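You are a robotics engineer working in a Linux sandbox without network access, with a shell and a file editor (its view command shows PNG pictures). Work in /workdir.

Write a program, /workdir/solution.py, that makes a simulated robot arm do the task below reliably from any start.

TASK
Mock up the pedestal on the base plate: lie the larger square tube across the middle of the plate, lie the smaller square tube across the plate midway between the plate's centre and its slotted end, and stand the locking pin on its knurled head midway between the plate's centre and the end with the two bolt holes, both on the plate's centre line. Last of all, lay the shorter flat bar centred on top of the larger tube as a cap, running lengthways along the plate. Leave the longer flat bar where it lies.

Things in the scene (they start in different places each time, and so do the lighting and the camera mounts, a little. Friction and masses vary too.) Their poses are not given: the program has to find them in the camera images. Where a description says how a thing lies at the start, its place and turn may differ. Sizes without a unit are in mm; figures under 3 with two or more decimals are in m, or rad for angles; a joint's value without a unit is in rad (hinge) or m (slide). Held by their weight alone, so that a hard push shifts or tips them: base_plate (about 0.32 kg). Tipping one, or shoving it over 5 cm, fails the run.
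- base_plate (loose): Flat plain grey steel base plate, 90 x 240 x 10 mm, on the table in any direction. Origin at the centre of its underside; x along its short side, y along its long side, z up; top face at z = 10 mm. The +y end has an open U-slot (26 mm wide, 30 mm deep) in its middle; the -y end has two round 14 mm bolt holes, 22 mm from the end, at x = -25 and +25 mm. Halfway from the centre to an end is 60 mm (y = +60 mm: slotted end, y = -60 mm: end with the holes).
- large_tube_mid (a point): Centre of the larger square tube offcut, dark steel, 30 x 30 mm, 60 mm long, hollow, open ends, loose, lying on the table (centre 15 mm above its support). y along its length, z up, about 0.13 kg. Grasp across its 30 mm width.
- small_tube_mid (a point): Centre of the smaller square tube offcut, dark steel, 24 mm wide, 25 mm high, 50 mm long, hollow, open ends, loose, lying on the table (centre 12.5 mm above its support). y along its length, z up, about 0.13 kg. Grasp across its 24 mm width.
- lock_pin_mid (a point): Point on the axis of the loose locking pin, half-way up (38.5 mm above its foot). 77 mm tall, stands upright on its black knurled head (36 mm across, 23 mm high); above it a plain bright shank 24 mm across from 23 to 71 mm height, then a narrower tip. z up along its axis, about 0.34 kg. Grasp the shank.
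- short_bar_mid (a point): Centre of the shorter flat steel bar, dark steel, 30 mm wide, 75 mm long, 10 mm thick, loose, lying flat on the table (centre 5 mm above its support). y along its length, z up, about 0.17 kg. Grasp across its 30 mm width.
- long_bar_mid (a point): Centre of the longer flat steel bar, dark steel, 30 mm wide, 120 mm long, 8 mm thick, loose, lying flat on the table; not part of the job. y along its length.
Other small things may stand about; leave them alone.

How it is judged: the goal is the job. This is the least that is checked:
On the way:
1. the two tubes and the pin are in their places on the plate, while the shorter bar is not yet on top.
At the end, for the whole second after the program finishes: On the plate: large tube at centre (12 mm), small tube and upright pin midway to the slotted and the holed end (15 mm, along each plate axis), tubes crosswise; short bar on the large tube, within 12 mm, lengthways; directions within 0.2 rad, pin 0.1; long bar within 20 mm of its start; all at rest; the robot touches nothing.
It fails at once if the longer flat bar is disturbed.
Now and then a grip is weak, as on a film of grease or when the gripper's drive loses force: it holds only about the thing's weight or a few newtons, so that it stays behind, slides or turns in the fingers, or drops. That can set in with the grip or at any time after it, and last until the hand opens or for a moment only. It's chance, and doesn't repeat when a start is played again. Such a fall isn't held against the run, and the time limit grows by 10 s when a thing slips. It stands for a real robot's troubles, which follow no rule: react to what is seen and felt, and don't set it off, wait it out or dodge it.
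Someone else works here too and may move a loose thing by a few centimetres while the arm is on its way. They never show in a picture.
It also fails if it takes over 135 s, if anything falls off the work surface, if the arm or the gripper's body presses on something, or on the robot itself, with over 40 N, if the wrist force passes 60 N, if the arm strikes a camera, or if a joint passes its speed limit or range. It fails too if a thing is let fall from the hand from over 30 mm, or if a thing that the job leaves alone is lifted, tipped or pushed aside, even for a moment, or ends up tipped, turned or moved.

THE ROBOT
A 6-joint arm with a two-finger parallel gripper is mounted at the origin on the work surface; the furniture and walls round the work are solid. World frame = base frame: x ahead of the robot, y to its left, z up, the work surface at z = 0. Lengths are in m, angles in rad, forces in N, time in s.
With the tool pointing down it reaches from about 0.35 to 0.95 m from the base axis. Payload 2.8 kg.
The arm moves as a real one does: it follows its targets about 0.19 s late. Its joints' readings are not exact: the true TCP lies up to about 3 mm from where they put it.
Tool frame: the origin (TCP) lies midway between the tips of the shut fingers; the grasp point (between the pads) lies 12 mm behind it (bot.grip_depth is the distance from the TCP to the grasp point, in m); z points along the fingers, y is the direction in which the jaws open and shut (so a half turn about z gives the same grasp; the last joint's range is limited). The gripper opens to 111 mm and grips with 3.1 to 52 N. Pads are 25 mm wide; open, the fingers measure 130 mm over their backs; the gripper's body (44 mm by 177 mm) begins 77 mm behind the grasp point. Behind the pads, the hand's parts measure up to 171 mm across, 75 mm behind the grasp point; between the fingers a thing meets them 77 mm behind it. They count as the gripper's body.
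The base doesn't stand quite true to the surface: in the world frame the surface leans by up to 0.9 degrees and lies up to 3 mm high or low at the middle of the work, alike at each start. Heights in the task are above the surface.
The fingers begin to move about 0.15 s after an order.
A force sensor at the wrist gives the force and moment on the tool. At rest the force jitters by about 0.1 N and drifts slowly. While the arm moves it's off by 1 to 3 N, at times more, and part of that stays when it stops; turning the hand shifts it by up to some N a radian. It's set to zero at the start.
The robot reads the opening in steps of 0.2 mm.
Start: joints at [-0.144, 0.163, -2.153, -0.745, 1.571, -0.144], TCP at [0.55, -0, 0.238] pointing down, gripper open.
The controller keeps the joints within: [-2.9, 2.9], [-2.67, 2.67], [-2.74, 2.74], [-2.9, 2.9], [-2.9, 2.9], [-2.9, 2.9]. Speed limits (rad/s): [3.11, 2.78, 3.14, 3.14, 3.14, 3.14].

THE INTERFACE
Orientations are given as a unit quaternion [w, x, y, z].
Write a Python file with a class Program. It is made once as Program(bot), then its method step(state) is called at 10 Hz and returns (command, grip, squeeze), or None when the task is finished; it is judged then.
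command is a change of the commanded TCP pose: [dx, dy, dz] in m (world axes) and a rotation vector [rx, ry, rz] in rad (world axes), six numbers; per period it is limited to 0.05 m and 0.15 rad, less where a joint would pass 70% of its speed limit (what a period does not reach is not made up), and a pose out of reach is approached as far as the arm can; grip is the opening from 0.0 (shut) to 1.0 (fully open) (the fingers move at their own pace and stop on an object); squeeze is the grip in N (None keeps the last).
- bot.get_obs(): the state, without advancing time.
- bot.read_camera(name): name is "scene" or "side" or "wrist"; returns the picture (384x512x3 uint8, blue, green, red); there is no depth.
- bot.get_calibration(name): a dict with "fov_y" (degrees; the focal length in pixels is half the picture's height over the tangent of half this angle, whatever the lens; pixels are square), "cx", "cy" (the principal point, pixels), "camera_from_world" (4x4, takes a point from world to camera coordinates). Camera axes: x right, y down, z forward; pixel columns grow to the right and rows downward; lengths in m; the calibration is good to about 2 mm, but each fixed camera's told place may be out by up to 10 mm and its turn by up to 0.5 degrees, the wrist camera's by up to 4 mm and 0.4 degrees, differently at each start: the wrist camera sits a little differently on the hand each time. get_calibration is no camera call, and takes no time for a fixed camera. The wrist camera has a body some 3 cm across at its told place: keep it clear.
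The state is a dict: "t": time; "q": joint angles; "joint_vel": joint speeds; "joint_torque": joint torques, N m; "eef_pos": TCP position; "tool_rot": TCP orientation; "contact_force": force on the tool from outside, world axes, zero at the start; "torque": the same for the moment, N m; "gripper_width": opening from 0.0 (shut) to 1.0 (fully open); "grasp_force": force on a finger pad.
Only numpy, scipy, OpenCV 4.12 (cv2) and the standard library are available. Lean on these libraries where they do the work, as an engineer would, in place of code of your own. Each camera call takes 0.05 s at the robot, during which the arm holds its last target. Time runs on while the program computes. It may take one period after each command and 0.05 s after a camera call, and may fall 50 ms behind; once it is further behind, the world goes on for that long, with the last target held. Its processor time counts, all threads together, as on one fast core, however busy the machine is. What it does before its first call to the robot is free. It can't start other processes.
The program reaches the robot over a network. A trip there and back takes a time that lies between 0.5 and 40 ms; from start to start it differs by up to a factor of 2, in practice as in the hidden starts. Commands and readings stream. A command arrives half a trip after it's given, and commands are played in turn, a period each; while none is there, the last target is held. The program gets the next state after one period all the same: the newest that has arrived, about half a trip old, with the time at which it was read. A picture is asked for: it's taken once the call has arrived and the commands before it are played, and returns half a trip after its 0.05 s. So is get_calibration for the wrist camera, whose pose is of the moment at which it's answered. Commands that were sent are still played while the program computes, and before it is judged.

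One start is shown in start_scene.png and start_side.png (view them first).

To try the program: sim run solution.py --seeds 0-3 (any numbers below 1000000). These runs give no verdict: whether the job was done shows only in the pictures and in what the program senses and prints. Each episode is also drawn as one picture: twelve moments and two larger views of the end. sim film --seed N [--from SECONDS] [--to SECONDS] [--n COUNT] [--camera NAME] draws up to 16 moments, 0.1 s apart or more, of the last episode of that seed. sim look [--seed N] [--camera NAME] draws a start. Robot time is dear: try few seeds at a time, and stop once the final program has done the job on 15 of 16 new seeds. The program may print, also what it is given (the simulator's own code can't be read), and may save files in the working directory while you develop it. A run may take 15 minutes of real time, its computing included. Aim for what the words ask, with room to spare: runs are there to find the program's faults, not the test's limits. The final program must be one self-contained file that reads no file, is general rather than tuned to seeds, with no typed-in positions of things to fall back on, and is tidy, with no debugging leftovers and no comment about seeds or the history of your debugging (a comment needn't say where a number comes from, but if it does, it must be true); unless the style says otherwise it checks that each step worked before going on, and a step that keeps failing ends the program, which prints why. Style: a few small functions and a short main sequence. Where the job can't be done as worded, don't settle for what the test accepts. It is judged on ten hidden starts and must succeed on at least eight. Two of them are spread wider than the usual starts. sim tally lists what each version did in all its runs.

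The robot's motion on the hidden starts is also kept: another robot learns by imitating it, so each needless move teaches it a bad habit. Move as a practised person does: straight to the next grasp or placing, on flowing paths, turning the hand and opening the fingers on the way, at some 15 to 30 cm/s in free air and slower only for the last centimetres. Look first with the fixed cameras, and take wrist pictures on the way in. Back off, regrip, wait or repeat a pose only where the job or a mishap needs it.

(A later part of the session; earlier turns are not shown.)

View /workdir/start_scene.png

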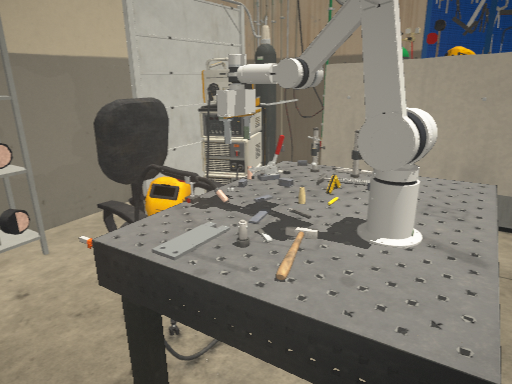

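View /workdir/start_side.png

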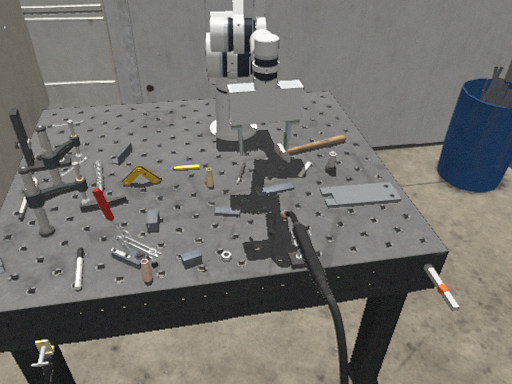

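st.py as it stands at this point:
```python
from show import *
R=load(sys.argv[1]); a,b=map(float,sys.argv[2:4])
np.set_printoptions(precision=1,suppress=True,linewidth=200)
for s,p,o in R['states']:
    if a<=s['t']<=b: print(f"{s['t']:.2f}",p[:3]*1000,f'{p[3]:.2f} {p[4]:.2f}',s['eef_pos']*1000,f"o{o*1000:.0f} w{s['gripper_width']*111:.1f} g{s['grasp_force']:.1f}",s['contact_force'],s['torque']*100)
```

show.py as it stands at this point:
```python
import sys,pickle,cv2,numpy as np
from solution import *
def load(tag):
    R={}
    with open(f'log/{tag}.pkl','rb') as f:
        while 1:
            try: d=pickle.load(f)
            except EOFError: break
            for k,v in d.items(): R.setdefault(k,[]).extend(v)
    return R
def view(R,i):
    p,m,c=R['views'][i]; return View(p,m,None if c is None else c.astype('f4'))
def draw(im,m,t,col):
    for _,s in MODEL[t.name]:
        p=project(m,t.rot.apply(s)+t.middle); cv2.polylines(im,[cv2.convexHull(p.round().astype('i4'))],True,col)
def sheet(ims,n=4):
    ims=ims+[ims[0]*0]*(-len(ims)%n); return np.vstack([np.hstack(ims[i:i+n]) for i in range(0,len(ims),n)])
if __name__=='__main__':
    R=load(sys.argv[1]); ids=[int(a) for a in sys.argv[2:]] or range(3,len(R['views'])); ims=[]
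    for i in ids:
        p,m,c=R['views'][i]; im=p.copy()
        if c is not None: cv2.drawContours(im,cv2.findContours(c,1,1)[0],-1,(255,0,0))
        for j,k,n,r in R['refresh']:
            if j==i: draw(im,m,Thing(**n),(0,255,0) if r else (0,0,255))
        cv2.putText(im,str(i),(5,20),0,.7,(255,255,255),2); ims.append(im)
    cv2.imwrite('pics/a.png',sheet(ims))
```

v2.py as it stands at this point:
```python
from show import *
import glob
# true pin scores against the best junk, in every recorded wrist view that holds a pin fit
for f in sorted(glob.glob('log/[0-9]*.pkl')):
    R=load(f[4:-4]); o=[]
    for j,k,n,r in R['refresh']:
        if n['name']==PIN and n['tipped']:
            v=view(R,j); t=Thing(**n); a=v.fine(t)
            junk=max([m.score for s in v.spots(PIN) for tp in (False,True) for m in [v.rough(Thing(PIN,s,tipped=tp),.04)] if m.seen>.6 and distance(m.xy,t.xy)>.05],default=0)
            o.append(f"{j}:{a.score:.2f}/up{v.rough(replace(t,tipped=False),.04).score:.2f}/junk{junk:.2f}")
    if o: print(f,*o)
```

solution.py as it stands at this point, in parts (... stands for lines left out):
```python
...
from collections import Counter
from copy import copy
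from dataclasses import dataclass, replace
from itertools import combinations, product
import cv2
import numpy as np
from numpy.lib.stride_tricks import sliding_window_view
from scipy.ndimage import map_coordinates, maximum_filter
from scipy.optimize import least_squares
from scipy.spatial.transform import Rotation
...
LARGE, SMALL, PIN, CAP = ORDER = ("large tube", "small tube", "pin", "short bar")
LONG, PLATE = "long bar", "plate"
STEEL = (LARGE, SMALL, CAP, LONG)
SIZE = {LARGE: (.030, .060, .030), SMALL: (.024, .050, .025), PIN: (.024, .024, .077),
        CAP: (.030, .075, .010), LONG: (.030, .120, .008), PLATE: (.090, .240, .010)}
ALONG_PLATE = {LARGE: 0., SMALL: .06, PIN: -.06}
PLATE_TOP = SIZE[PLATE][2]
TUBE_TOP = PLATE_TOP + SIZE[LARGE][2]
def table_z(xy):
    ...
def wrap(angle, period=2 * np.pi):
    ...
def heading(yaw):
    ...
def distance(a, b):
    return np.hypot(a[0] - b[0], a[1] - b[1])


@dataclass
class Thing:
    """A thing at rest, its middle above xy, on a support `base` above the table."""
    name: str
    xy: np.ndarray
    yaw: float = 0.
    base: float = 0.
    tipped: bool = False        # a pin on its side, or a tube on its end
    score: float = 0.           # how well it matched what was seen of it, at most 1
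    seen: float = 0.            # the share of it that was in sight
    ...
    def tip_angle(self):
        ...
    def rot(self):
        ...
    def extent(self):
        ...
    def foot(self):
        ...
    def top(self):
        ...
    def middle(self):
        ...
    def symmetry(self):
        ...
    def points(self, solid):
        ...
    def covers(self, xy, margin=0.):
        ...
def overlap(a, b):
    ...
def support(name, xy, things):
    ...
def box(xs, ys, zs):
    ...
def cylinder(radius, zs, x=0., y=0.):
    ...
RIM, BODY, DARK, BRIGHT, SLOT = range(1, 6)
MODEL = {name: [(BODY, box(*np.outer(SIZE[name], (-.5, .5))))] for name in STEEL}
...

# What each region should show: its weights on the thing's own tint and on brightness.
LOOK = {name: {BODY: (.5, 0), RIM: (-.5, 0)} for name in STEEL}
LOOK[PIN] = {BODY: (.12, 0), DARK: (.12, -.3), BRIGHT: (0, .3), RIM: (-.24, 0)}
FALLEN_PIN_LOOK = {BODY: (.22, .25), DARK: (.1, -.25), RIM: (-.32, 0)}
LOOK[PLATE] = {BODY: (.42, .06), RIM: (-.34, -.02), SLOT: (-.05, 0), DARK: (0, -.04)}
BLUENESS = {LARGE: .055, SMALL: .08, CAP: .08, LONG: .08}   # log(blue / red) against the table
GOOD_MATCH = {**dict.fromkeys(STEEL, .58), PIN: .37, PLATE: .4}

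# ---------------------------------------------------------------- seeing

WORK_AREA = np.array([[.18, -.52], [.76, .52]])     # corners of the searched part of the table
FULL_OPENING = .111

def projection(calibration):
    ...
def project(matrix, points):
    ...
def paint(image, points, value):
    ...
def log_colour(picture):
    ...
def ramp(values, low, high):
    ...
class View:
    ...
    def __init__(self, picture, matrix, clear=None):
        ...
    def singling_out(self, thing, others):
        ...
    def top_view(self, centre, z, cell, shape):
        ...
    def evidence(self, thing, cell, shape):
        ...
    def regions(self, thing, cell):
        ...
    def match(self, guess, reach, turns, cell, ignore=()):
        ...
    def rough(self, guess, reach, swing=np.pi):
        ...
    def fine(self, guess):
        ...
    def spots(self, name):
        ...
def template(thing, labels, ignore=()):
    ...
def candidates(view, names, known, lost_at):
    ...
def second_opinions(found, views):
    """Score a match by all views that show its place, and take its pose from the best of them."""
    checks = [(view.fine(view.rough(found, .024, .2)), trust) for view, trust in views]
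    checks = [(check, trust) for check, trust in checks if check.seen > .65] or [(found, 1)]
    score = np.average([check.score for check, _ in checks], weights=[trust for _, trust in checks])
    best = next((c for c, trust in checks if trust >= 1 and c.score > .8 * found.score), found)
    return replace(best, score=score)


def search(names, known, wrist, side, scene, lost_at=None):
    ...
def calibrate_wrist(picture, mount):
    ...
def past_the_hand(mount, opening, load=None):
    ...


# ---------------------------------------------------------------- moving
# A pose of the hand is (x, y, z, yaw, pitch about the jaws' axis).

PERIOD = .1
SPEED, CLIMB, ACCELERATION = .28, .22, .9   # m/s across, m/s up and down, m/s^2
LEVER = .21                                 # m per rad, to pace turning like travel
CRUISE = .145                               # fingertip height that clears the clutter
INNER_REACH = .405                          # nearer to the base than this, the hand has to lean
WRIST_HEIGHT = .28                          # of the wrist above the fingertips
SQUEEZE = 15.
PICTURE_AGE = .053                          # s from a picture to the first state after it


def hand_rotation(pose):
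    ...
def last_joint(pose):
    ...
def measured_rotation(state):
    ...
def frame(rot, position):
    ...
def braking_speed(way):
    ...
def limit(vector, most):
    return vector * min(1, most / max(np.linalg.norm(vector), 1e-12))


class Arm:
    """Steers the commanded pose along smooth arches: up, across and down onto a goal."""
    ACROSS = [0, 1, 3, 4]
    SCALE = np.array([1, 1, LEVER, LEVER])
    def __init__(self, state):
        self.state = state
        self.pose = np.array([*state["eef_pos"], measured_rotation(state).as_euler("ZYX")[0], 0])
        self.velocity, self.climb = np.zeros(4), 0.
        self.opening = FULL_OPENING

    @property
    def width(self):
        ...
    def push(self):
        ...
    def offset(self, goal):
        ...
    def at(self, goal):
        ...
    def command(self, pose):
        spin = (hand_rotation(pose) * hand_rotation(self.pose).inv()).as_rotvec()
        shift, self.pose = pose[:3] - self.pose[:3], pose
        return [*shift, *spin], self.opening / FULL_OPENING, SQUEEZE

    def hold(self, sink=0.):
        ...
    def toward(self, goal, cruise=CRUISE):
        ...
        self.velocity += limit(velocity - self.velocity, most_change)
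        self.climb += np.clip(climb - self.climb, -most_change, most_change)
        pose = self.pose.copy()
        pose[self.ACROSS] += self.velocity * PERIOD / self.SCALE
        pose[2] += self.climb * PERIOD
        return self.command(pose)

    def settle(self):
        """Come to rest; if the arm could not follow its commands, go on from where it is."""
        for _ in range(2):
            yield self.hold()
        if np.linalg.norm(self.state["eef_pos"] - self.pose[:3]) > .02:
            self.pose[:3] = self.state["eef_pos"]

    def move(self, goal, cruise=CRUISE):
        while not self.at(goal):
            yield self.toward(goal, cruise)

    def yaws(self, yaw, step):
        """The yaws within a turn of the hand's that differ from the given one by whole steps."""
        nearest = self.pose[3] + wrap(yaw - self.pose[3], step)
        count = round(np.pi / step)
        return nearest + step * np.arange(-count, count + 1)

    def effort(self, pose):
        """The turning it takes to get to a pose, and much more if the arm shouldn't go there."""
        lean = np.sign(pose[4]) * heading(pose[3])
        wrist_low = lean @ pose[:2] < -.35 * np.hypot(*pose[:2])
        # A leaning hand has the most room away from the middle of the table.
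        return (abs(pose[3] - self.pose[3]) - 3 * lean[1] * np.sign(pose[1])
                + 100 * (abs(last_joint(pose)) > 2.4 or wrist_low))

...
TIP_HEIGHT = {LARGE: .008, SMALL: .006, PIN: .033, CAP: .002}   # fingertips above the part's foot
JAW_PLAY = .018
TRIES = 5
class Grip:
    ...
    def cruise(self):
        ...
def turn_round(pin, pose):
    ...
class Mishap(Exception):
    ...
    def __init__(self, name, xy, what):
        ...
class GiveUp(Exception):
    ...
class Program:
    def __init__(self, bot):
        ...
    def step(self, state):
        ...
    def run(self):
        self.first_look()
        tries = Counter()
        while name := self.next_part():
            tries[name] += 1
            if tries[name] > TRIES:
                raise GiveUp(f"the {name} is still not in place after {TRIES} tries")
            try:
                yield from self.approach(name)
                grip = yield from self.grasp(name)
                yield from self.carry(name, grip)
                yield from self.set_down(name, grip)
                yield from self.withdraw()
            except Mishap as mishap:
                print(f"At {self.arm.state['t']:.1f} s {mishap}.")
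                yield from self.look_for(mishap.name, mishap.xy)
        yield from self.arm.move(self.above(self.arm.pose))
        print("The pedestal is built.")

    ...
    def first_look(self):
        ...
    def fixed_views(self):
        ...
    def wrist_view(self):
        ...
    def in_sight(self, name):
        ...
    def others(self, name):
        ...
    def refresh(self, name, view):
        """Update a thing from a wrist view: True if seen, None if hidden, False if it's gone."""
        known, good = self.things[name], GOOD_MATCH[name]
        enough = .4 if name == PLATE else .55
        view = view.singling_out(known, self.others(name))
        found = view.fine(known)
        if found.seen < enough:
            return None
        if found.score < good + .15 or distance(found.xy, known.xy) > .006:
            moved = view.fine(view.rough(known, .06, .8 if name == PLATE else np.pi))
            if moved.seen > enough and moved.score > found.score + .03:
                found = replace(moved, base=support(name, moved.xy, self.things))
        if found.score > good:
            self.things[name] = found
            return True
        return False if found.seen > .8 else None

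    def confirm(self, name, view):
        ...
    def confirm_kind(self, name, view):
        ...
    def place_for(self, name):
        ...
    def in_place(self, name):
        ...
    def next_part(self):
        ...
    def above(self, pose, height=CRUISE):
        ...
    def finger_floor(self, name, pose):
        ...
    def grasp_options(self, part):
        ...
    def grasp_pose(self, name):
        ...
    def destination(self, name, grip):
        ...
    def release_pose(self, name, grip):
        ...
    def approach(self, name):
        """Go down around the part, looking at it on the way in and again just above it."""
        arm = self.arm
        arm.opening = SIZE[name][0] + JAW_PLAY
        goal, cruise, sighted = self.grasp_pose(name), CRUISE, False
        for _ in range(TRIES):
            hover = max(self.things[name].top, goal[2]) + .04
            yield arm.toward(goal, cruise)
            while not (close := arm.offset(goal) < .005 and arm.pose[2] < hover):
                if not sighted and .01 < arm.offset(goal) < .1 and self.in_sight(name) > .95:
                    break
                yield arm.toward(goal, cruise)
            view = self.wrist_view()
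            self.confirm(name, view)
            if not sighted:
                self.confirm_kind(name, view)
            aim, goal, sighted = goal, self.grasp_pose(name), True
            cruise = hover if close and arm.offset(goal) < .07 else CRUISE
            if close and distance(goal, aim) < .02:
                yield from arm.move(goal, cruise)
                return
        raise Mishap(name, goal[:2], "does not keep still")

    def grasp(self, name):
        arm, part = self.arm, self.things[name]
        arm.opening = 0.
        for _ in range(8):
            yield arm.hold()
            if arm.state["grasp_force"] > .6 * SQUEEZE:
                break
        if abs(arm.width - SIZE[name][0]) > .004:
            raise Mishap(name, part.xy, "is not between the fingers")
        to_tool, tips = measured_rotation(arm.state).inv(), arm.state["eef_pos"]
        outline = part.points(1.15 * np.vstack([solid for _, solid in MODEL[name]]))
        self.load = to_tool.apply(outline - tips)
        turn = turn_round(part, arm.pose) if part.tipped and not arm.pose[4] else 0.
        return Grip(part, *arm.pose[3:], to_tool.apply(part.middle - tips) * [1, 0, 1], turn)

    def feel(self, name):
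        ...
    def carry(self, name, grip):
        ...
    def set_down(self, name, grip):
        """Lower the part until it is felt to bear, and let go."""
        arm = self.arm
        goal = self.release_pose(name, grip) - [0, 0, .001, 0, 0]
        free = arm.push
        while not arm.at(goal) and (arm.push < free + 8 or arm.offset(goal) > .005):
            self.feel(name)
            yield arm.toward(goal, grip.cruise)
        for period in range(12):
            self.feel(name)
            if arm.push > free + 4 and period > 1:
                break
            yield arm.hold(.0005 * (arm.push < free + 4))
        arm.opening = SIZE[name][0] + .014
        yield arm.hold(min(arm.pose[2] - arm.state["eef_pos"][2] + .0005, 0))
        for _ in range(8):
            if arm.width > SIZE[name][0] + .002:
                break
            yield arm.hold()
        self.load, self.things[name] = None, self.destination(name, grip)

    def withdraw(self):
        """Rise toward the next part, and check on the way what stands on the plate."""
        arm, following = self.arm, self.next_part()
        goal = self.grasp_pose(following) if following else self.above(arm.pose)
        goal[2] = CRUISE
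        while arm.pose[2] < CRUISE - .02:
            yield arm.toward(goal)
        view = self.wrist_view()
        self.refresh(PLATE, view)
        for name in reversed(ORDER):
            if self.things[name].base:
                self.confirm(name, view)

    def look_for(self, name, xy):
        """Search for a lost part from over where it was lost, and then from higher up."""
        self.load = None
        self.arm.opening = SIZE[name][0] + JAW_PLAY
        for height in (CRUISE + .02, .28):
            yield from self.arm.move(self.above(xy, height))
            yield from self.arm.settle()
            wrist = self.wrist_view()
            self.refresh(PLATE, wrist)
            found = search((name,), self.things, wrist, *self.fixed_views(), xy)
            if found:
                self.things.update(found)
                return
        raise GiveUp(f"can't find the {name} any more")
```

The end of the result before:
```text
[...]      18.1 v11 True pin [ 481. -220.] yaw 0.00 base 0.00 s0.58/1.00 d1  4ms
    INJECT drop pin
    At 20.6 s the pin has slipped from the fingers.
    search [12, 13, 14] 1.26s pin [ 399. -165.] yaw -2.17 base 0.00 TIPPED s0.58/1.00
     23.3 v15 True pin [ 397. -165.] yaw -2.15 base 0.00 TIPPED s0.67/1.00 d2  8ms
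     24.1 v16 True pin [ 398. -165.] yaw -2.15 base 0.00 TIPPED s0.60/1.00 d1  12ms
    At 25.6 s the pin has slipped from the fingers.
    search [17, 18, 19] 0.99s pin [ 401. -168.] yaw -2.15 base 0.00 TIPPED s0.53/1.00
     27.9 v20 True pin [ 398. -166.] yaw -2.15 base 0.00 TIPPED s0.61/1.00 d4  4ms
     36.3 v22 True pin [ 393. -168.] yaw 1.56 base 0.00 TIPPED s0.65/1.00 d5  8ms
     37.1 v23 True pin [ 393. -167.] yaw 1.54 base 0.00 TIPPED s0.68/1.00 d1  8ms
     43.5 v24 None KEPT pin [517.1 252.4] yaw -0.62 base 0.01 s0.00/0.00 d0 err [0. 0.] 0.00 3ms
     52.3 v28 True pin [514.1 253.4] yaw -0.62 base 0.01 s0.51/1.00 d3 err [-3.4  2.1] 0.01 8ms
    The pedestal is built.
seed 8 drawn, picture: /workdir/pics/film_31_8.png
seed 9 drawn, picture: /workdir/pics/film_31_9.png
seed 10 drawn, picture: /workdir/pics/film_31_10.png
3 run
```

```bash
cd /workdir; python3 st.py 78850796 46.5 53.5 | awk 'NR%2==0'; python3 show.py 78850796 22 25 26 27 28 29 32 36; cp pics/a.png pics/b.png;  python3 show.py 78847101 20 23 24 24; python3 -c "
import cv2,numpy as np;cv2.imwrite('pics/a.png',np.vstack([cv2.imread('pics/b.png'),cv2.imread('pics/a.png')]))"; python3 st.py 78847101 44 49| awk 'NR%2==0'
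```

View /workdir/pics/a.png

```text
46.67 [553.4  91.2 145. ] -2.82 -0.00 [536.1  27.6 149. ] o0 w29.8 g14.9 [-2.3 -0.7 -2.4] [ 0.9  1.9 -2. ]
46.88 [572.  142.8 145. ] -2.88 -0.00 [554.9  78.2 148.5] o0 w29.8 g14.9 [-1.2 -0.4 -2.3] [ 4.6  0.9 -1.2]
47.08 [590.5 194.4 145. ] -2.93 -0.00 [574.3 110.  148.2] o0 w29.8 g14.9 [-0.5 -0.7 -1.9] [ 2.9  1.8 -0.9]
47.27 [605.6 236.3 134.2] -2.97 -0.00 [595.5 124.6 148.5] o0 w29.8 g14.9 [-0.4 -0.1 -0.5] [-3.   1.3 -0.1]
47.58 [611.7 245.9  90.6] -2.97 -0.00 [612.1 140.9 130.1] o0 w29.8 g14.9 [-1.1 -0.5 -0.7] [-6.   5.5 -0.1]
47.77 [611.7 245.9  60.9] -2.97 -0.00 [617.6 146.5  95.7] o0 w29.8 g14.9 [ 0.5  0.8 -2.3] [-5.8 -2.6  1.2]
47.98 [611.7 245.9  47.2] -2.97 -0.00 [617.5 147.1  62.8] o0 w29.8 g14.9 [ 0.3  0.3 -1.8] [-6.3  0.9 -1.9]
48.17 [611.7 245.9  40.8] -2.97 -0.00 [618.6 148.1  49.3] o0 w29.8 g14.9 [ 0.   0.2 -1.6] [-7.1 -2.6 -1.7]
48.38 [611.7 245.9  39.6] -2.97 -0.00 [618.6 148.8  42.7] o0 w29.8 g14.9 [-1.  -0.5 -2.3] [-6.1 -0.3 -1.9]
48.58 [611.7 245.9  38.6] -2.97 -0.00 [618.5 148.9  40.5] o0 w29.8 g14.9 [-0.5  0.  -1.7] [-6.  -1.8 -0.7]
48.77 [611.7 245.9  37.6] -2.97 -0.00 [619.3 149.   39.8] o0 w29.8 g14.9 [-1.2 -0.2 -1.9] [-6.7 -0.4 -0.8]
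48.98 [611.7 245.9  36.6] -2.97 -0.00 [619.1 149.   38.4] o0 w29.8 g14.9 [-0.7 -0.4 -2. ] [-4.5 -1.  -2. ]
49.17 [611.7 245.9  35.6] -2.97 -0.00 [619.  149.   37.2] o0 w29.8 g14.9 [-0.5 -0.2 -1.8] [-5.6 -0.2 -1.1]
49.38 [611.7 245.9  34.6] -2.97 -0.00 [618.8 149.   36.1] o0 w29.8 g14.9 [-0.7 -0.2 -2. ] [-6.8  1.   0. ]
49.58 [611.7 245.9  35.1] -2.97 -0.00 [618.9 149.   35.2] o44 w29.8 g14.9 [-0.5 -0.3 -1.6] [-5.2 -1.7  0.8]
49.77 [611.7 245.9  35.1] -2.97 -0.00 [619.3 149.   35.2] o44 w38.5 g0.0 [-0.7 -0.3 -0.2] [-4.9 -0.1 -2.8]
49.98 [611.7 245.9  67.5] -2.97 -0.00 [619.5 149.   35.9] o44 w44.0 g0.0 [-0.5 -0.  -0.3] [-3.2 -3.3 -0.6]
50.17 [611.7 245.9 111.5] -2.97 -0.00 [619.8 149.1  61.9] o44 w44.0 g0.0 [ 1.9 -0.1  0.9] [-2.8 -1.1 -1.9]
50.52 [611.5 245.6 143.4] -2.92 -0.00 [621.4 149.2 129.5] o48 w44.0 g0.0 [-1.2  0.4  1. ] [-3.  -1.8 -2.1]
50.72 [610.6 244.3 145. ] -2.68 -0.00 [618.2 148.9 137.4] o48 w47.5 g0.0 [-1.  -0.5 -1.2] [-3.5  0.7 -0.5]
50.92 [609.6 242.8 145. ] -2.42 -0.00 [617.6 148.9 143.3] o48 w48.0 g0.0 [-1.2  0.2 -0.1] [-2.6 -0.2  0.8]
51.12 [608.6 241.3 145. ] -2.15 -0.00 [616.3 147.7 143.1] o48 w48.0 g0.0 [-1.2  1.2 -0.1] [-3.1 -1.4 -0.1]
51.32 [607.6 239.8 145. ] -1.89 -0.00 [615.5 145.4 143.1] o48 w48.0 g0.0 [0.4 0.2 1.2] [-2.7 -3.8  0. ]
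51.52 [606.6 238.4 143.7] -1.63 -0.00 [614.4 144.  143.1] o48 w48.0 g0.0 [ 1.8  0.4 -1.5] [-1.8 -3.   0.1]
51.72 [606.2 237.8 109.6] -1.52 0.00 [613.9 142.9 142.6] o48 w48.0 g0.0 [-0.3 -0.5  1.3] [-2.4 -1.8  0.8]
52.01 [606.2 237.8  70.8] -1.52 0.00 [617.1 142.4 103.1] o48 w48.0 g0.0 [ 0.2  0.7 -1.4] [ 0.  -2.9  0.8]
52.21 [606.2 237.8  51.6] -1.52 0.00 [617.1 142.1  79.4] o48 w48.0 g0.0 [-0.5 -0.2  1. ] [-0.5 -3.3 -0.5]
52.41 [606.2 237.8  42.7] -1.52 0.00 [614.8 141.4  56.1] o48 w48.0 g0.0 [ 0.1 -0.5 -0.4] [-0.6 -4.3  0.1]
52.61 [606.2 237.8  39.8] -1.52 0.00 [614.  141.1  45.1] o48 w48.0 g0.0 [-0.3 -0.4 -0.5] [-0.2 -5.3  1.3]
52.81 [606.2 237.8  39.8] -1.52 0.00 [613.8 141.   41.5] o0 w47.8 g0.0 [-0.2 -0.  -0.1] [-1.3 -3.7 -0. ]
53.01 [606.2 237.8  39.8] -1.52 0.00 [613.9 140.9  41.1] o0 w27.6 g0.0 [-0.4 -0.4 -0.6] [-1.2 -3.8  0.6]
53.21 [606.2 237.8  39.8] -1.52 0.00 [613.6 140.9  40.6] o0 w3.8 g0.0 [-0.4 -0.3 -0.6] [-0.3 -4.9 -1.1]
53.41 [606.2 237.8  39.8] -1.52 0.00 [613.6 140.9  40.5] o0 w0.4 g0.0 [-0.3 -0.4 -0.6] [ 0.6 -5.   0.2]
44.12 [ 410.9 -248.4  120.9] -1.55 -0.00 [ 414.1 -258.4   68.5] o0 w30.1 g14.9 [ 0.1  1.  -0.5] [2.6 1.2 0.7]
44.33 [ 421.6 -210.7  145. ] -1.43 -0.00 [ 413.5 -253.4  111.7] o0 w30.1 g14.9 [ 0.4 -0.6 -1.5] [-4.7  4.8  0.3]
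44.52 [ 434.5 -165.5  145. ] -1.28 -0.00 [ 425.5 -223.4  141.8] o0 w30.1 g14.9 [ 0.6  1.1 -3. ] [0.6 1.4 0.8]
44.73 [ 447.4 -120.2  145. ] -1.14 -0.00 [ 437.5 -178.4  143.7] o0 w30.1 g14.9 [ 1.2  1.1 -1.1] [ 3.6  1.7 -0.3]
44.92 [460.3 -75.  145. ] -1.00 -0.00 [ 450.2 -132.7  142.7] o0 w30.1 g14.9 [-2.1  0.4 -1.5] [4.5 0.9 0.1]
45.12 [473.1 -29.7 145. ] -0.85 -0.00 [461.4 -86.4 142.7] o0 w30.1 g14.9 [ 0.6  0.3 -3.8] [ 2.7  2.2 -0.1]
45.33 [486.   15.6 145. ] -0.71 -0.00 [474.2 -41.  144.6] o0 w30.1 g14.9 [ 1.3  1.4 -3. ] [ 0.9  0.4 -1.1]
45.52 [498.9  60.8 145. ] -0.56 0.00 [487.5   4.3 144.4] o0 w30.1 g14.9 [ 0.5  0.4 -1.9] [ 0.5  2.2 -0.1]
45.73 [511.8 106.1 145. ] -0.42 0.00 [500.9  49.5 144.4] o0 w30.1 g14.9 [ 0.   1.9 -3. ] [-0.5  3.6  1.1]
45.92 [524.7 151.3 145. ] -0.27 0.00 [514.2  94.7 144.4] o0 w30.1 g14.9 [ 1.7  0.6 -0.5] [0.7 4.  0.2]
46.12 [537.6 196.6 145. ] -0.13 0.00 [527.6 140.  144.5] o0 w30.1 g14.9 [ 0.   0.5 -2.5] [1.  4.6 0.2]
46.33 [550.5 241.9 145. ] 0.02 0.00 [541.  185.2 144.5] o0 w30.1 g14.9 [-0.9 -0.3 -1.5] [ 0.4  3.  -0.6]
46.52 [563.2 286.4 145. ] 0.16 0.00 [554.3 230.5 144.6] o0 w30.1 g14.9 [ 0.9  0.8 -1.2] [-0.9  2.9  0.4]
46.82 [570.9 306.7 112.6] 0.25 0.00 [569.9 287.2 137.1] o0 w30.1 g14.9 [-0.   2.  -1.6] [4.9 0.5 1.2]
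47.02 [571.5 307.6  71.7] 0.26 0.00 [572.2 300.6 113.3] o0 w30.1 g14.9 [ 0.   0.7 -0.6] [ 4.9  0.2 -0.6]
47.22 [571.5 307.6  50.1] 0.26 0.00 [572.1 302.8  72.2] o0 w30.1 g14.9 [ 1.4 -2.3  0.2] [-0.2  5.1 -2.7]
47.42 [571.5 307.6  40.1] 0.26 0.00 [572.1 303.7  48.1] o0 w30.1 g14.9 [ 0.4  0.6 -1.8] [-1.7  1.9 -0.7]
47.62 [571.5 307.6  36.2] 0.26 0.00 [572.7 306.3  38.8] o0 w30.1 g14.9 [ 0.5  0.6 -2.3] [ 0.9  1.5 -0.6]
47.82 [571.5 307.6  35.7] 0.26 0.00 [575.4 307.9  37.4] o0 w30.1 g19.0 [-3.3 -2.3 18.7] [-76.4  68.   -3.5]
48.02 [571.5 307.6  36.9] 0.26 0.00 [575.9 308.2  37.4] o44 w30.1 g11.1 [-2.4 -0.9 17.1] [-43.4  53.   -4.3]
48.22 [571.5 307.6  47.7] 0.26 0.00 [575.8 308.6  37.4] o44 w43.3 g8.2 [-0.8  3.6 16.4] [31.6 10.6  0.7]
48.42 [571.5 307.6  91.3] 0.26 0.00 [573.6 307.7  41.7] o44 w44.0 g0.0 [ 0.1  0.7 -0.9] [-1.9  1.8  0.8]
48.62 [571.5 307.6 133.1] 0.26 0.00 [575.8 308.6  82.4] o44 w44.0 g0.0 [1.  0.1 0.5] [-0.1  1.5  0.8]
48.91 [571.5 307.6 145. ] 0.26 0.00 [573.7 307.7 129.2] o44 w44.0 g0.0 [-0.4 -0.3  0.1] [-0.3  2.6 -1.2]
```

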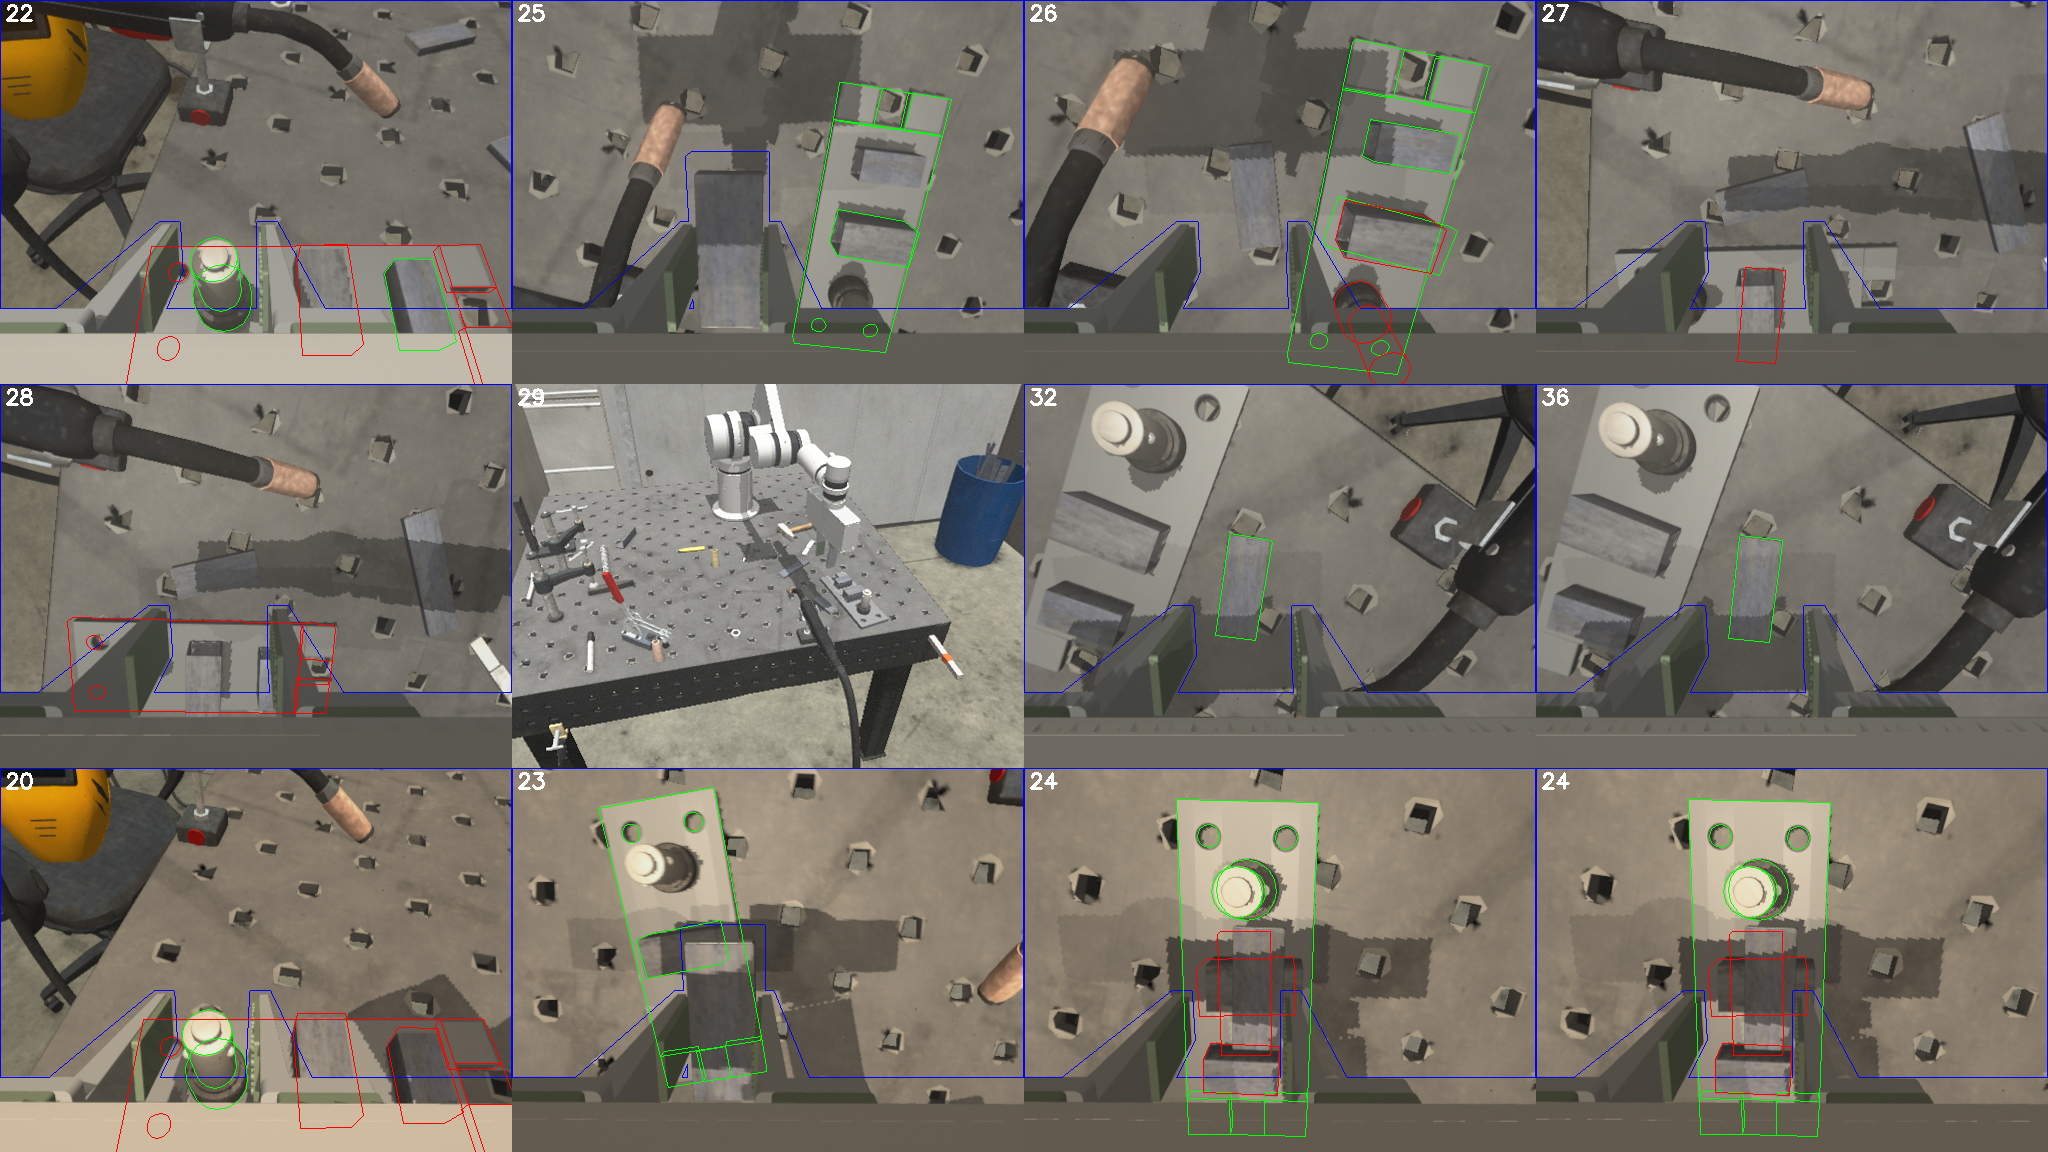

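```bash
cd /workdir; cat > drift.py <<'E'
from show import *
np.set_printoptions(precision=1,suppress=True,linewidth=200)
for tag in sys.argv[1:]:
    S=load(tag)['states']; print(tag)
    for i in range(4,len(S)):
        if S[i][0]['grasp_force']>8>S[i-1][0]['grasp_force'] or S[i][2]>0==S[i-1][2]:
            s,p,o=S[i]; print(f"{s['t']:.1f}",p[:3]*1000,p[3:],(s['eef_pos']-p[:3])*1000,np.degrees((measured_rotation(s)*hand_rotation(p).inv()).as_rotvec()),s['q'],f"above table {1000*(s['eef_pos'][2]-table_z(p)):.1f}")
E
python3 drift.py 78847101 78844453; python3 st.py 78847101 35 39.5 | awk 'NR%2==0' | cut -c1-75
python3 - <<'E'
from show import *
R=load('78847101'); 
for s,p,o in R['states']:
    if 32<s['t']<39: print(round(s['t'],1),s['q'].round(2),s['joint_vel'].round(1)) if int(s['t']*10)%3==0 else 0
E
```

```text
78847101
4.9 [347.  369.    4.9] [0.4 0. ] [0.7 0.  1.4] [ 0. -0. -0.] [ 0.7  0.8 -2.4 -1.6  1.6  0.2] above table 9.4
8.2 [569.3 308.2  16.8] [1.8 0. ] [1.4 0.4 0.3] [ 0.1 -0.2  0. ] [ 0.4  0.8 -2.  -1.2  1.6 -1.4] above table 19.6
13.0 [ 403.  -170.     4.3] [-0.2  0. ] [ 0.2 -0.8  1.3] [-0.  -0.  -0.1] [-0.6  0.8 -2.6 -1.9  1.6 -0.3] above table 7.3
17.1 [509.3 299.   14.2] [-1.4  0. ] [1.8 0.5 0.4] [ 0.1 -0.3  0. ] [ 0.4  0.8 -2.1 -1.4  1.6  1.7] above table 17.3
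20.9 [ 460.  -103.    31.3] [-1.3  0. ] [0.  0.6 1. ] [0.  0.  0.1] [-0.4  0.7 -2.5 -1.6  1.6  1. ] above table 34.0
21.6 [472.6 -70.8 165.9] [-1.3  0. ] [-12.8 -30.6 -44.1] [ 0.1  0.3 -0.4] [-0.4  0.3 -2.5 -1.3  1.6  1. ] above table 123.5
22.4 [540.1 101.6 166.9] [-1.3  0. ] [-17.5 -52.9   5.6] [-0.  -0.4 -0.5] [-0.1  0.3 -2.3 -1.   1.6  1.3] above table 174.5
27.3 [ 409.8 -135.5    2.3] [-2.5  0. ] [ 0.4 -0.3  1.4] [-0. -0. -0.] [-0.5  0.9 -2.6 -1.9  1.6  2. ] above table 5.4
31.6 [ 416.9 -132.5    3.1] [0.1 0. ] [ 1.6 -0.7  0.4] [-0.1 -0.2 -0. ] [-0.5  0.9 -2.6 -1.9  1.6 -0.6] above table 5.2
34.6 [ 420.  -134.4   10.3] [0.1 0.8] [ 1.4 -0.5 -2.5] [ 0.2 -1.7 -0.1] [-0.3  0.7 -1.9 -0.3  1.2 -0.3] above table 9.5
39.0 [629.2 320.2  53.5] [-1.3 -0.8] [4.9 0.5 0.4] [-1.7 -1.1  0.2] [ 0.6  0.9 -1.5 -0.5  0.8  2.1] above table 56.3
43.5 [ 409.  -255.     0.5] [-1.6 -0. ] [ 1.5 -0.2 -2.3] [-1.7 -0.2 -0. ] [-0.7  0.9 -2.5 -1.8  1.6  0.9] above table -0.3
47.9 [571.5 307.6  36.9] [0.3 0. ] [4.3 0.6 0.5] [ 0.7 -2.2 -0.1] [ 0.4  0.8 -2.  -1.3  1.6  0.1] above table 39.9
48.2 [571.5 307.6  47.7] [0.3 0. ] [  4.3   1.  -10.3] [ 0.8 -2.2 -0.1] [ 0.4  0.8 -2.  -1.3  1.6  0.1] above table 39.9
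78844453
4.6 [302.  300.    4.9] [0.5 0. ] [0.5 0.1 1.3] [ 0. -0. -0.] [ 0.6  0.9 -2.6 -1.9  1.6  0.1] above table 9.3
7.6 [564.7 216.4  16.6] [0.9 0. ] [1.4 0.2 0.4] [ 0.  -0.2 -0. ] [ 0.2  0.8 -2.1 -1.3  1.6 -0.7] above table 19.3
12.2 [ 466.  -106.     4.3] [-1.3  0. ] [ 0.4 -0.2  1.2] [-0. -0.  0.] [-0.4  0.8 -2.5 -1.7  1.6  0.9] above table 7.2
15.6 [616.  182.1  14.7] [-2.2  0. ] [1.4 0.1 0.5] [ 0.  -0.2 -0. ] [ 0.2  0.8 -2.  -1.2  1.6  2.4] above table 17.3
19.4 [ 481.  -220.    31.6] [-2.2  0. ] [ 0.8 -0.3  1.4] [-0.  -0.1 -0. ] [-0.6  0.7 -2.3 -1.5  1.6  1.6] above table 34.4
20.0 [ 481.6 -212.5  152. ] [-2.1  0. ] [ -4.1  -5.1 -50.1] [ 0.3  0.5 -2.7] [-0.6  0.5 -2.3 -1.2  1.6  1.6] above table 103.4
20.7 [ 489.3 -111.2  166.9] [-1.4  0. ] [ -2.3 -29.3   1.7] [  0.    0.1 -11.7] [-0.4  0.2 -2.4 -1.   1.6  1.2] above table 170.2
25.2 [ 394.6 -162.8    2.3] [-0.6  0. ] [ 0.3 -0.9  1.1] [-0.  -0.  -0.1] [-0.6  0.9 -2.6 -1.9  1.6 -0. ] above table 5.1
25.8 [ 394.6 -162.8  100.7] [-0.6  0. ] [  4.   -3.3 -45.8] [-0.1 -0.1 -0.1] [-0.6  0.6 -2.6 -1.7  1.6 -0. ] above table 56.6
29.1 [ 394.6 -163.8    2.3] [-0.6  0. ] [ 0.7 -0.2  1.3] [-0. -0.  0.] [-0.6  0.9 -2.6 -1.9  1.6 -0. ] above table 5.3
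33.4 [ 401.4 -166.1    3. ] [-3.2  0. ] [ 1.6 -0.8  0.4] [-0.2 -0.3  0. ] [-0.6  0.9 -2.6 -1.9  1.6  2.6] above table 5.0
38.2 [ 397.  -167.1   10.3] [-0.   0.8] [ 0.8 -0.   1.1] [-0. -0.  0.] [-0.4  0.7 -1.9 -0.2  1.3 -0.3] above table 13.1
42.9 [515.3 253.7  51.5] [ 2.5 -0.8] [1.3 0.3 0.5] [ 0.1 -0.1 -0.1] [ 0.1  0.7 -1.7 -0.2  2.1 -2.6] above table 54.4
47.4 [ 342.  -248.     0.4] [1.2 0. ] [ 0.3 -0.1  1.3] [-0.  0.  0.] [-0.8  0.9 -2.6 -1.9  1.6 -2. ] above table 3.3
51.6 [567.3 217.   40.6] [2.5 0. ] [2.  0.2 0.5] [ 0.  -0.3 -0. ] [ 0.2  0.7 -2.1 -1.3  1.6 -2.3] above table 43.4
35.15 [ 420.  -134.4  108.7] 0.14 0.85 [ 415.7 -133.1   52. ] o0 w24.1 g15.
35.35 [ 424.1 -125.5  152.7] 0.11 0.81 [ 417.2 -133.5   96. ] o0 w24.1 g15.
35.55 [439.4 -92.1 170. ] 0.00 0.69 [ 422.4 -124.4  137.2] o0 w24.1 g15.0 [
35.75 [456.5 -55.1 170. ] -0.12 0.55 [438.4 -96.2 161.2] o0 w24.1 g15.0 [ 0
35.95 [473.5 -18.1 170. ] -0.24 0.41 [454.  -60.3 163.3] o0 w24.1 g15.0 [ 1
36.15 [490.5  18.9 170. ] -0.36 0.28 [471.3 -23.8 163.3] o0 w24.1 g15.0 [-1
36.35 [507.6  55.9 170. ] -0.48 0.14 [488.9  12.6 163.5] o0 w24.1 g15.0 [ 1
36.55 [524.6  92.9 170. ] -0.60 -0.00 [507.7  50.2 168.6] o0 w24.1 g15.0 [ 
36.75 [541.6 129.9 170. ] -0.72 -0.14 [524.3  86.8 168.1] o0 w24.1 g15.0 [ 
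36.95 [558.6 166.9 170. ] -0.84 -0.28 [537.3 123.1 164.7] o0 w24.1 g15.0 [-
37.15 [575.7 203.9 170. ] -0.96 -0.41 [552.9 159.3 163.1] o0 w24.1 g15.0 [ 
37.35 [592.7 240.9 170. ] -1.08 -0.55 [572.  196.7 165.3] o0 w24.1 g15.0 [ 
37.55 [609.7 277.9 170. ] -1.20 -0.69 [589.2 233.8 164.9] o0 w24.1 g15.0 [-
37.75 [624.7 310.5 159.2] -1.31 -0.81 [607.  271.5 165. ] o0 w24.1 g15.0 [ 
37.95 [629.2 320.2 115.6] -1.34 -0.85 [623.  305.1 155.8] o0 w24.1 g15.0 [-
38.15 [629.2 320.2  78.5] -1.34 -0.85 [626.9 317.2 115.1] o0 w24.1 g15.0 [ 
38.35 [629.2 320.2  61.2] -1.34 -0.85 [625.6 317.   77.5] o0 w24.1 g15.0 [-
38.55 [629.2 320.2  53.2] -1.34 -0.85 [628.8 319.   60.3] o0 w24.1 g15.0 [ 
38.75 [629.2 320.2  50.5] -1.34 -0.85 [632.3 319.9  54.5] o0 w24.1 g15.0 [-
38.95 [629.2 320.2  53.5] -1.34 -0.85 [634.1 320.7  53.9] o38 w24.1 g15.0 [
39.15 [629.2 320.2  53.5] -1.34 -0.85 [633.5 320.9  53.1] o38 w32.5 g0.0 [-
39.35 [629.2 320.2  85.9] -1.34 -0.85 [631.6 320.2  51.7] o38 w38.0 g0.0 [ 
32.2 [-0.49  0.73 -2.59 -1.75  1.57 -0.61] [ 0.  -0.9 -0.1  0.8 -0.  -0. ]
32.5 [-0.49  0.42 -2.59 -1.42  1.57 -0.61] [ 0.1 -1.1  0.2  1.6 -0.2  0.1]
32.8 [-0.45  0.21 -2.46 -0.98  1.49 -0.56] [ 0.2 -0.2  0.6  1.6 -0.4  0.2]
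33.1 [-0.39  0.21 -2.25 -0.55  1.39 -0.48] [ 0.2  0.2  0.8  1.4 -0.3  0.4]
33.4 [-0.34  0.36 -1.97 -0.12  1.29 -0.35] [ 0.1  0.7  0.6  0.8 -0.2  0.3]
33.6 [-0.33  0.52 -1.92 -0.11  1.27 -0.31] [ 0.   0.3 -0.  -0.2 -0.   0. ]
34.0 [-0.32  0.61 -1.93 -0.21  1.25 -0.32] [ 0.   0.3 -0.  -0.3 -0.  -0. ]
34.2 [-0.32  0.66 -1.94 -0.27  1.24 -0.33] [-0.   0.1 -0.  -0.1 -0.  -0. ]
34.5 [-0.32  0.68 -1.94 -0.29  1.24 -0.33] [ 0.  0. -0. -0. -0.  0.]
34.9 [-0.32  0.68 -1.94 -0.29  1.24 -0.33] [-0. -0.  0.  0.  0.  0.]
35.1 [-0.32  0.58 -1.94 -0.17  1.24 -0.33] [-0.  -0.5  0.1  0.5  0.   0. ]
35.5 [-0.32  0.45 -1.89 -0.01  1.25 -0.33] [ 0.  -0.4  0.1  0.4  0.2  0.1]
35.8 [-0.29  0.33 -1.91 -0.01  1.38 -0.24] [ 0.1 -0.3 -0.3 -0.5  0.6  0.4]
36.0 [-0.24  0.26 -2.03 -0.24  1.53 -0.06] [ 0.2 -0.2 -0.5 -0.9  0.4  0.7]
36.4 [-0.15  0.23 -2.17 -0.57  1.61  0.19] [ 0.4  0.  -0.4 -1.2  0.1  0.9]
36.6 [-0.03  0.26 -2.28 -0.92  1.59  0.5 ] [ 0.5  0.3 -0.2 -1.1 -0.3  1.1]
37.0 [ 0.13  0.37 -2.3  -1.18  1.45  0.83] [ 0.6  0.4  0.1 -0.5 -0.6  1.1]
37.2 [ 0.3   0.47 -2.21 -1.23  1.24  1.17] [ 0.5  0.3  0.5  0.2 -0.8  1.1]
37.5 [ 0.45  0.55 -2.01 -1.02  1.01  1.51] [ 0.4  0.3  0.8  1.1 -0.7  1.2]
37.9 [ 0.55  0.65 -1.7  -0.57  0.84  1.89] [ 0.3  0.4  1.1  1.5 -0.4  1.2]
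38.1 [ 0.59  0.8  -1.52 -0.36  0.78  2.08] [ 0.   0.4  0.1 -0.  -0.1  0.2]
38.5 [ 0.59  0.89 -1.51 -0.42  0.77  2.1 ] [ 0.   0.2  0.  -0.2 -0.   0. ]
38.8 [ 0.59  0.92 -1.5  -0.45  0.76  2.11] [-0.   0.   0.  -0.1 -0.   0. ]
```

```bash
cd /workdir; python3 - <<'E'
s=open('solution.py').read()
def rep(a,b):
    global s
    assert a in s,a
    s=s.replace(a,b)
rep("LEVER = .21                                 # m per rad, to pace turning like travel\n","")
rep("SCALE = np.array([1, 1, LEVER, LEVER])","SCALE = np.array([1, 1, .21, .42])      # m per rad, to pace turning and tilting like travel")
rep('''        self.opening = FULL_OPENING

''','''        self.target = self.pose[:3], hand_rotation(self.pose)       # as the controller has it
        self.opening = FULL_OPENING

''')
rep('''        spin = (hand_rotation(pose) * hand_rotation(self.pose).inv()).as_rotvec()
        shift, self.pose = pose[:3] - self.pose[:3], pose
''','''        position, rot = self.target
        shift = limit(pose[:3] - position, .04)
        spin = limit((hand_rotation(pose) * rot.inv()).as_rotvec(), .145)
        self.pose, self.target = pose, (position + shift, Rotation.from_rotvec(spin) * rot)
''')
a=s.index("    def settle("); b=s.index("    def yaws(")
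s=s[:a]+'''    def move(self, goal, cruise=CRUISE):
        while not self.at(goal):
            yield self.toward(goal, cruise)
        self.pose = goal.copy()

    def resync(self):
        """At rest: notice if the controller has cut commands short, so that they are made up."""
        position, rot = self.state["eef_pos"], measured_rotation(self.state)
        if (np.linalg.norm(position - self.target[0]) > .008
                or (rot * self.target[1].inv()).magnitude() > .015):
            self.target = position, rot

'''+s[b:]
rep('''            yield from self.arm.settle()
            wrist = self.wrist_view()
            self.refresh(PLATE, wrist)
            found = search((name,), self.things, wrist, *self.fixed_views(), xy)
''','''            for _ in range(2):
                yield self.arm.hold()
            wrist = self.wrist_view()
            self.refresh(PLATE, wrist)
            found = search((name,), self.things, wrist, *self.fixed_views(), xy)
            self.arm.state = self.bot.get_obs()
            self.arm.resync()
''')
rep('''        if abs(arm.width - SIZE[name][0]) > .004:
            raise Mishap(name, part.xy, "is not between''','''        arm.resync()
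        if abs(arm.width - SIZE[name][0]) > .004:
            raise Mishap(name, part.xy, "is not between''')
rep('''        for period in range(12):
            self.feel(name)
            if arm.push > free + 4 and period > 1:
                break
            yield arm.hold(.0005 * (arm.push < free + 4))
''','''        for _ in range(2):
            yield arm.hold(.0005 * (arm.push < free + 4))
        while arm.push < free + 4 and arm.pose[2] > goal[2] - place.base - .005:
            self.feel(name)
            yield arm.hold(.0006)
''')
rep('''        arm = self.arm
        goal = self.release_pose(name, grip) - ''','''        arm, place = self.arm, self.destination(name, grip)
        goal = self.release_pose(name, grip) - ''')
rep("        self.load, self.things[name] = None, self.destination(name, grip)\n","        arm.resync()\n        self.load, self.things[name] = None, replace(place, seen=0.)\n")
rep("yield from self.withdraw()","yield from self.withdraw(name)")
rep("def withdraw(self):","def withdraw(self, name):")
rep('''        for name in reversed(ORDER):
            if self.things[name].base:
                self.confirm(name, view)
''','''        if not self.refresh(name, view):
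            raise Mishap(name, self.things[name].xy, "can't be seen where it was put")
        for other in self.others(name):
            if other.base:
                self.confirm(other.name, view)
''')
rep('''        if found.score > good:
            self.things[name] = found
            return True
        return False if found.seen > .8 else None
''','''        if found.score < good:
            return False if found.seen > .8 else None
        if found.seen > known.seen - .2 or distance(found.xy, known.xy) > .008:
            self.things[name] = found
        return True
''')
rep("return replace(best, score=score)","return replace(best, score=score, seen=0.)")
rep("# the share of it that was in sight","# the share of it that was in sight; 0 until it is seen close up")
rep("GOOD_MATCH = {**dict.fromkeys(STEEL, .58)","GOOD_MATCH = {**dict.fromkeys(STEEL, .55)")
rep("found.score < good + .15","found.score < good + .18")
open('solution.py','w').write(s)
E
cat > v2.py <<'E'
from show import *
R=load('78847101'); P=Program.__new__(Program); P.things={}
for j,k,n,r in R['refresh']:
    P.things[n['name']]=Thing(**n)
    if j==24 and n['name']==CAP:
        t=Thing(**k); v=view(R,j).singling_out(t,P.others(CAP)); print(v.fine(t)); print(v.fine(v.rough(t,.06)))
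        e,c=v.evidence(t,.0005,(300,300)); col,_=v.top_view(t.xy,t.middle[2],.0005,(300,300))
        cv2.imwrite('pics/a.png',np.hstack([e[...,0]*127+128,(col[...,1]-col[...,2])*2000,col[...,0]*100+128]))
E
python3 v2.py
```

View /workdir/pics/a.png

```text
Thing(name='short bar', xy=array([0.5694, 0.3036]), yaw=np.float64(1.96), base=0.04, tipped=False, score=np.float32(0.54208964), seen=np.float32(0.70796144))
Thing(name='short bar', xy=array([0.5694, 0.3036]), yaw=np.float64(1.96), base=0.04, tipped=False, score=np.float32(0.54208964), seen=np.float32(0.70796144))
[ WARN:0@0.340] global loadsave.cpp:1063 imwrite_ Unsupported depth image for selected encoder is fallbacked to CV_8U.
```

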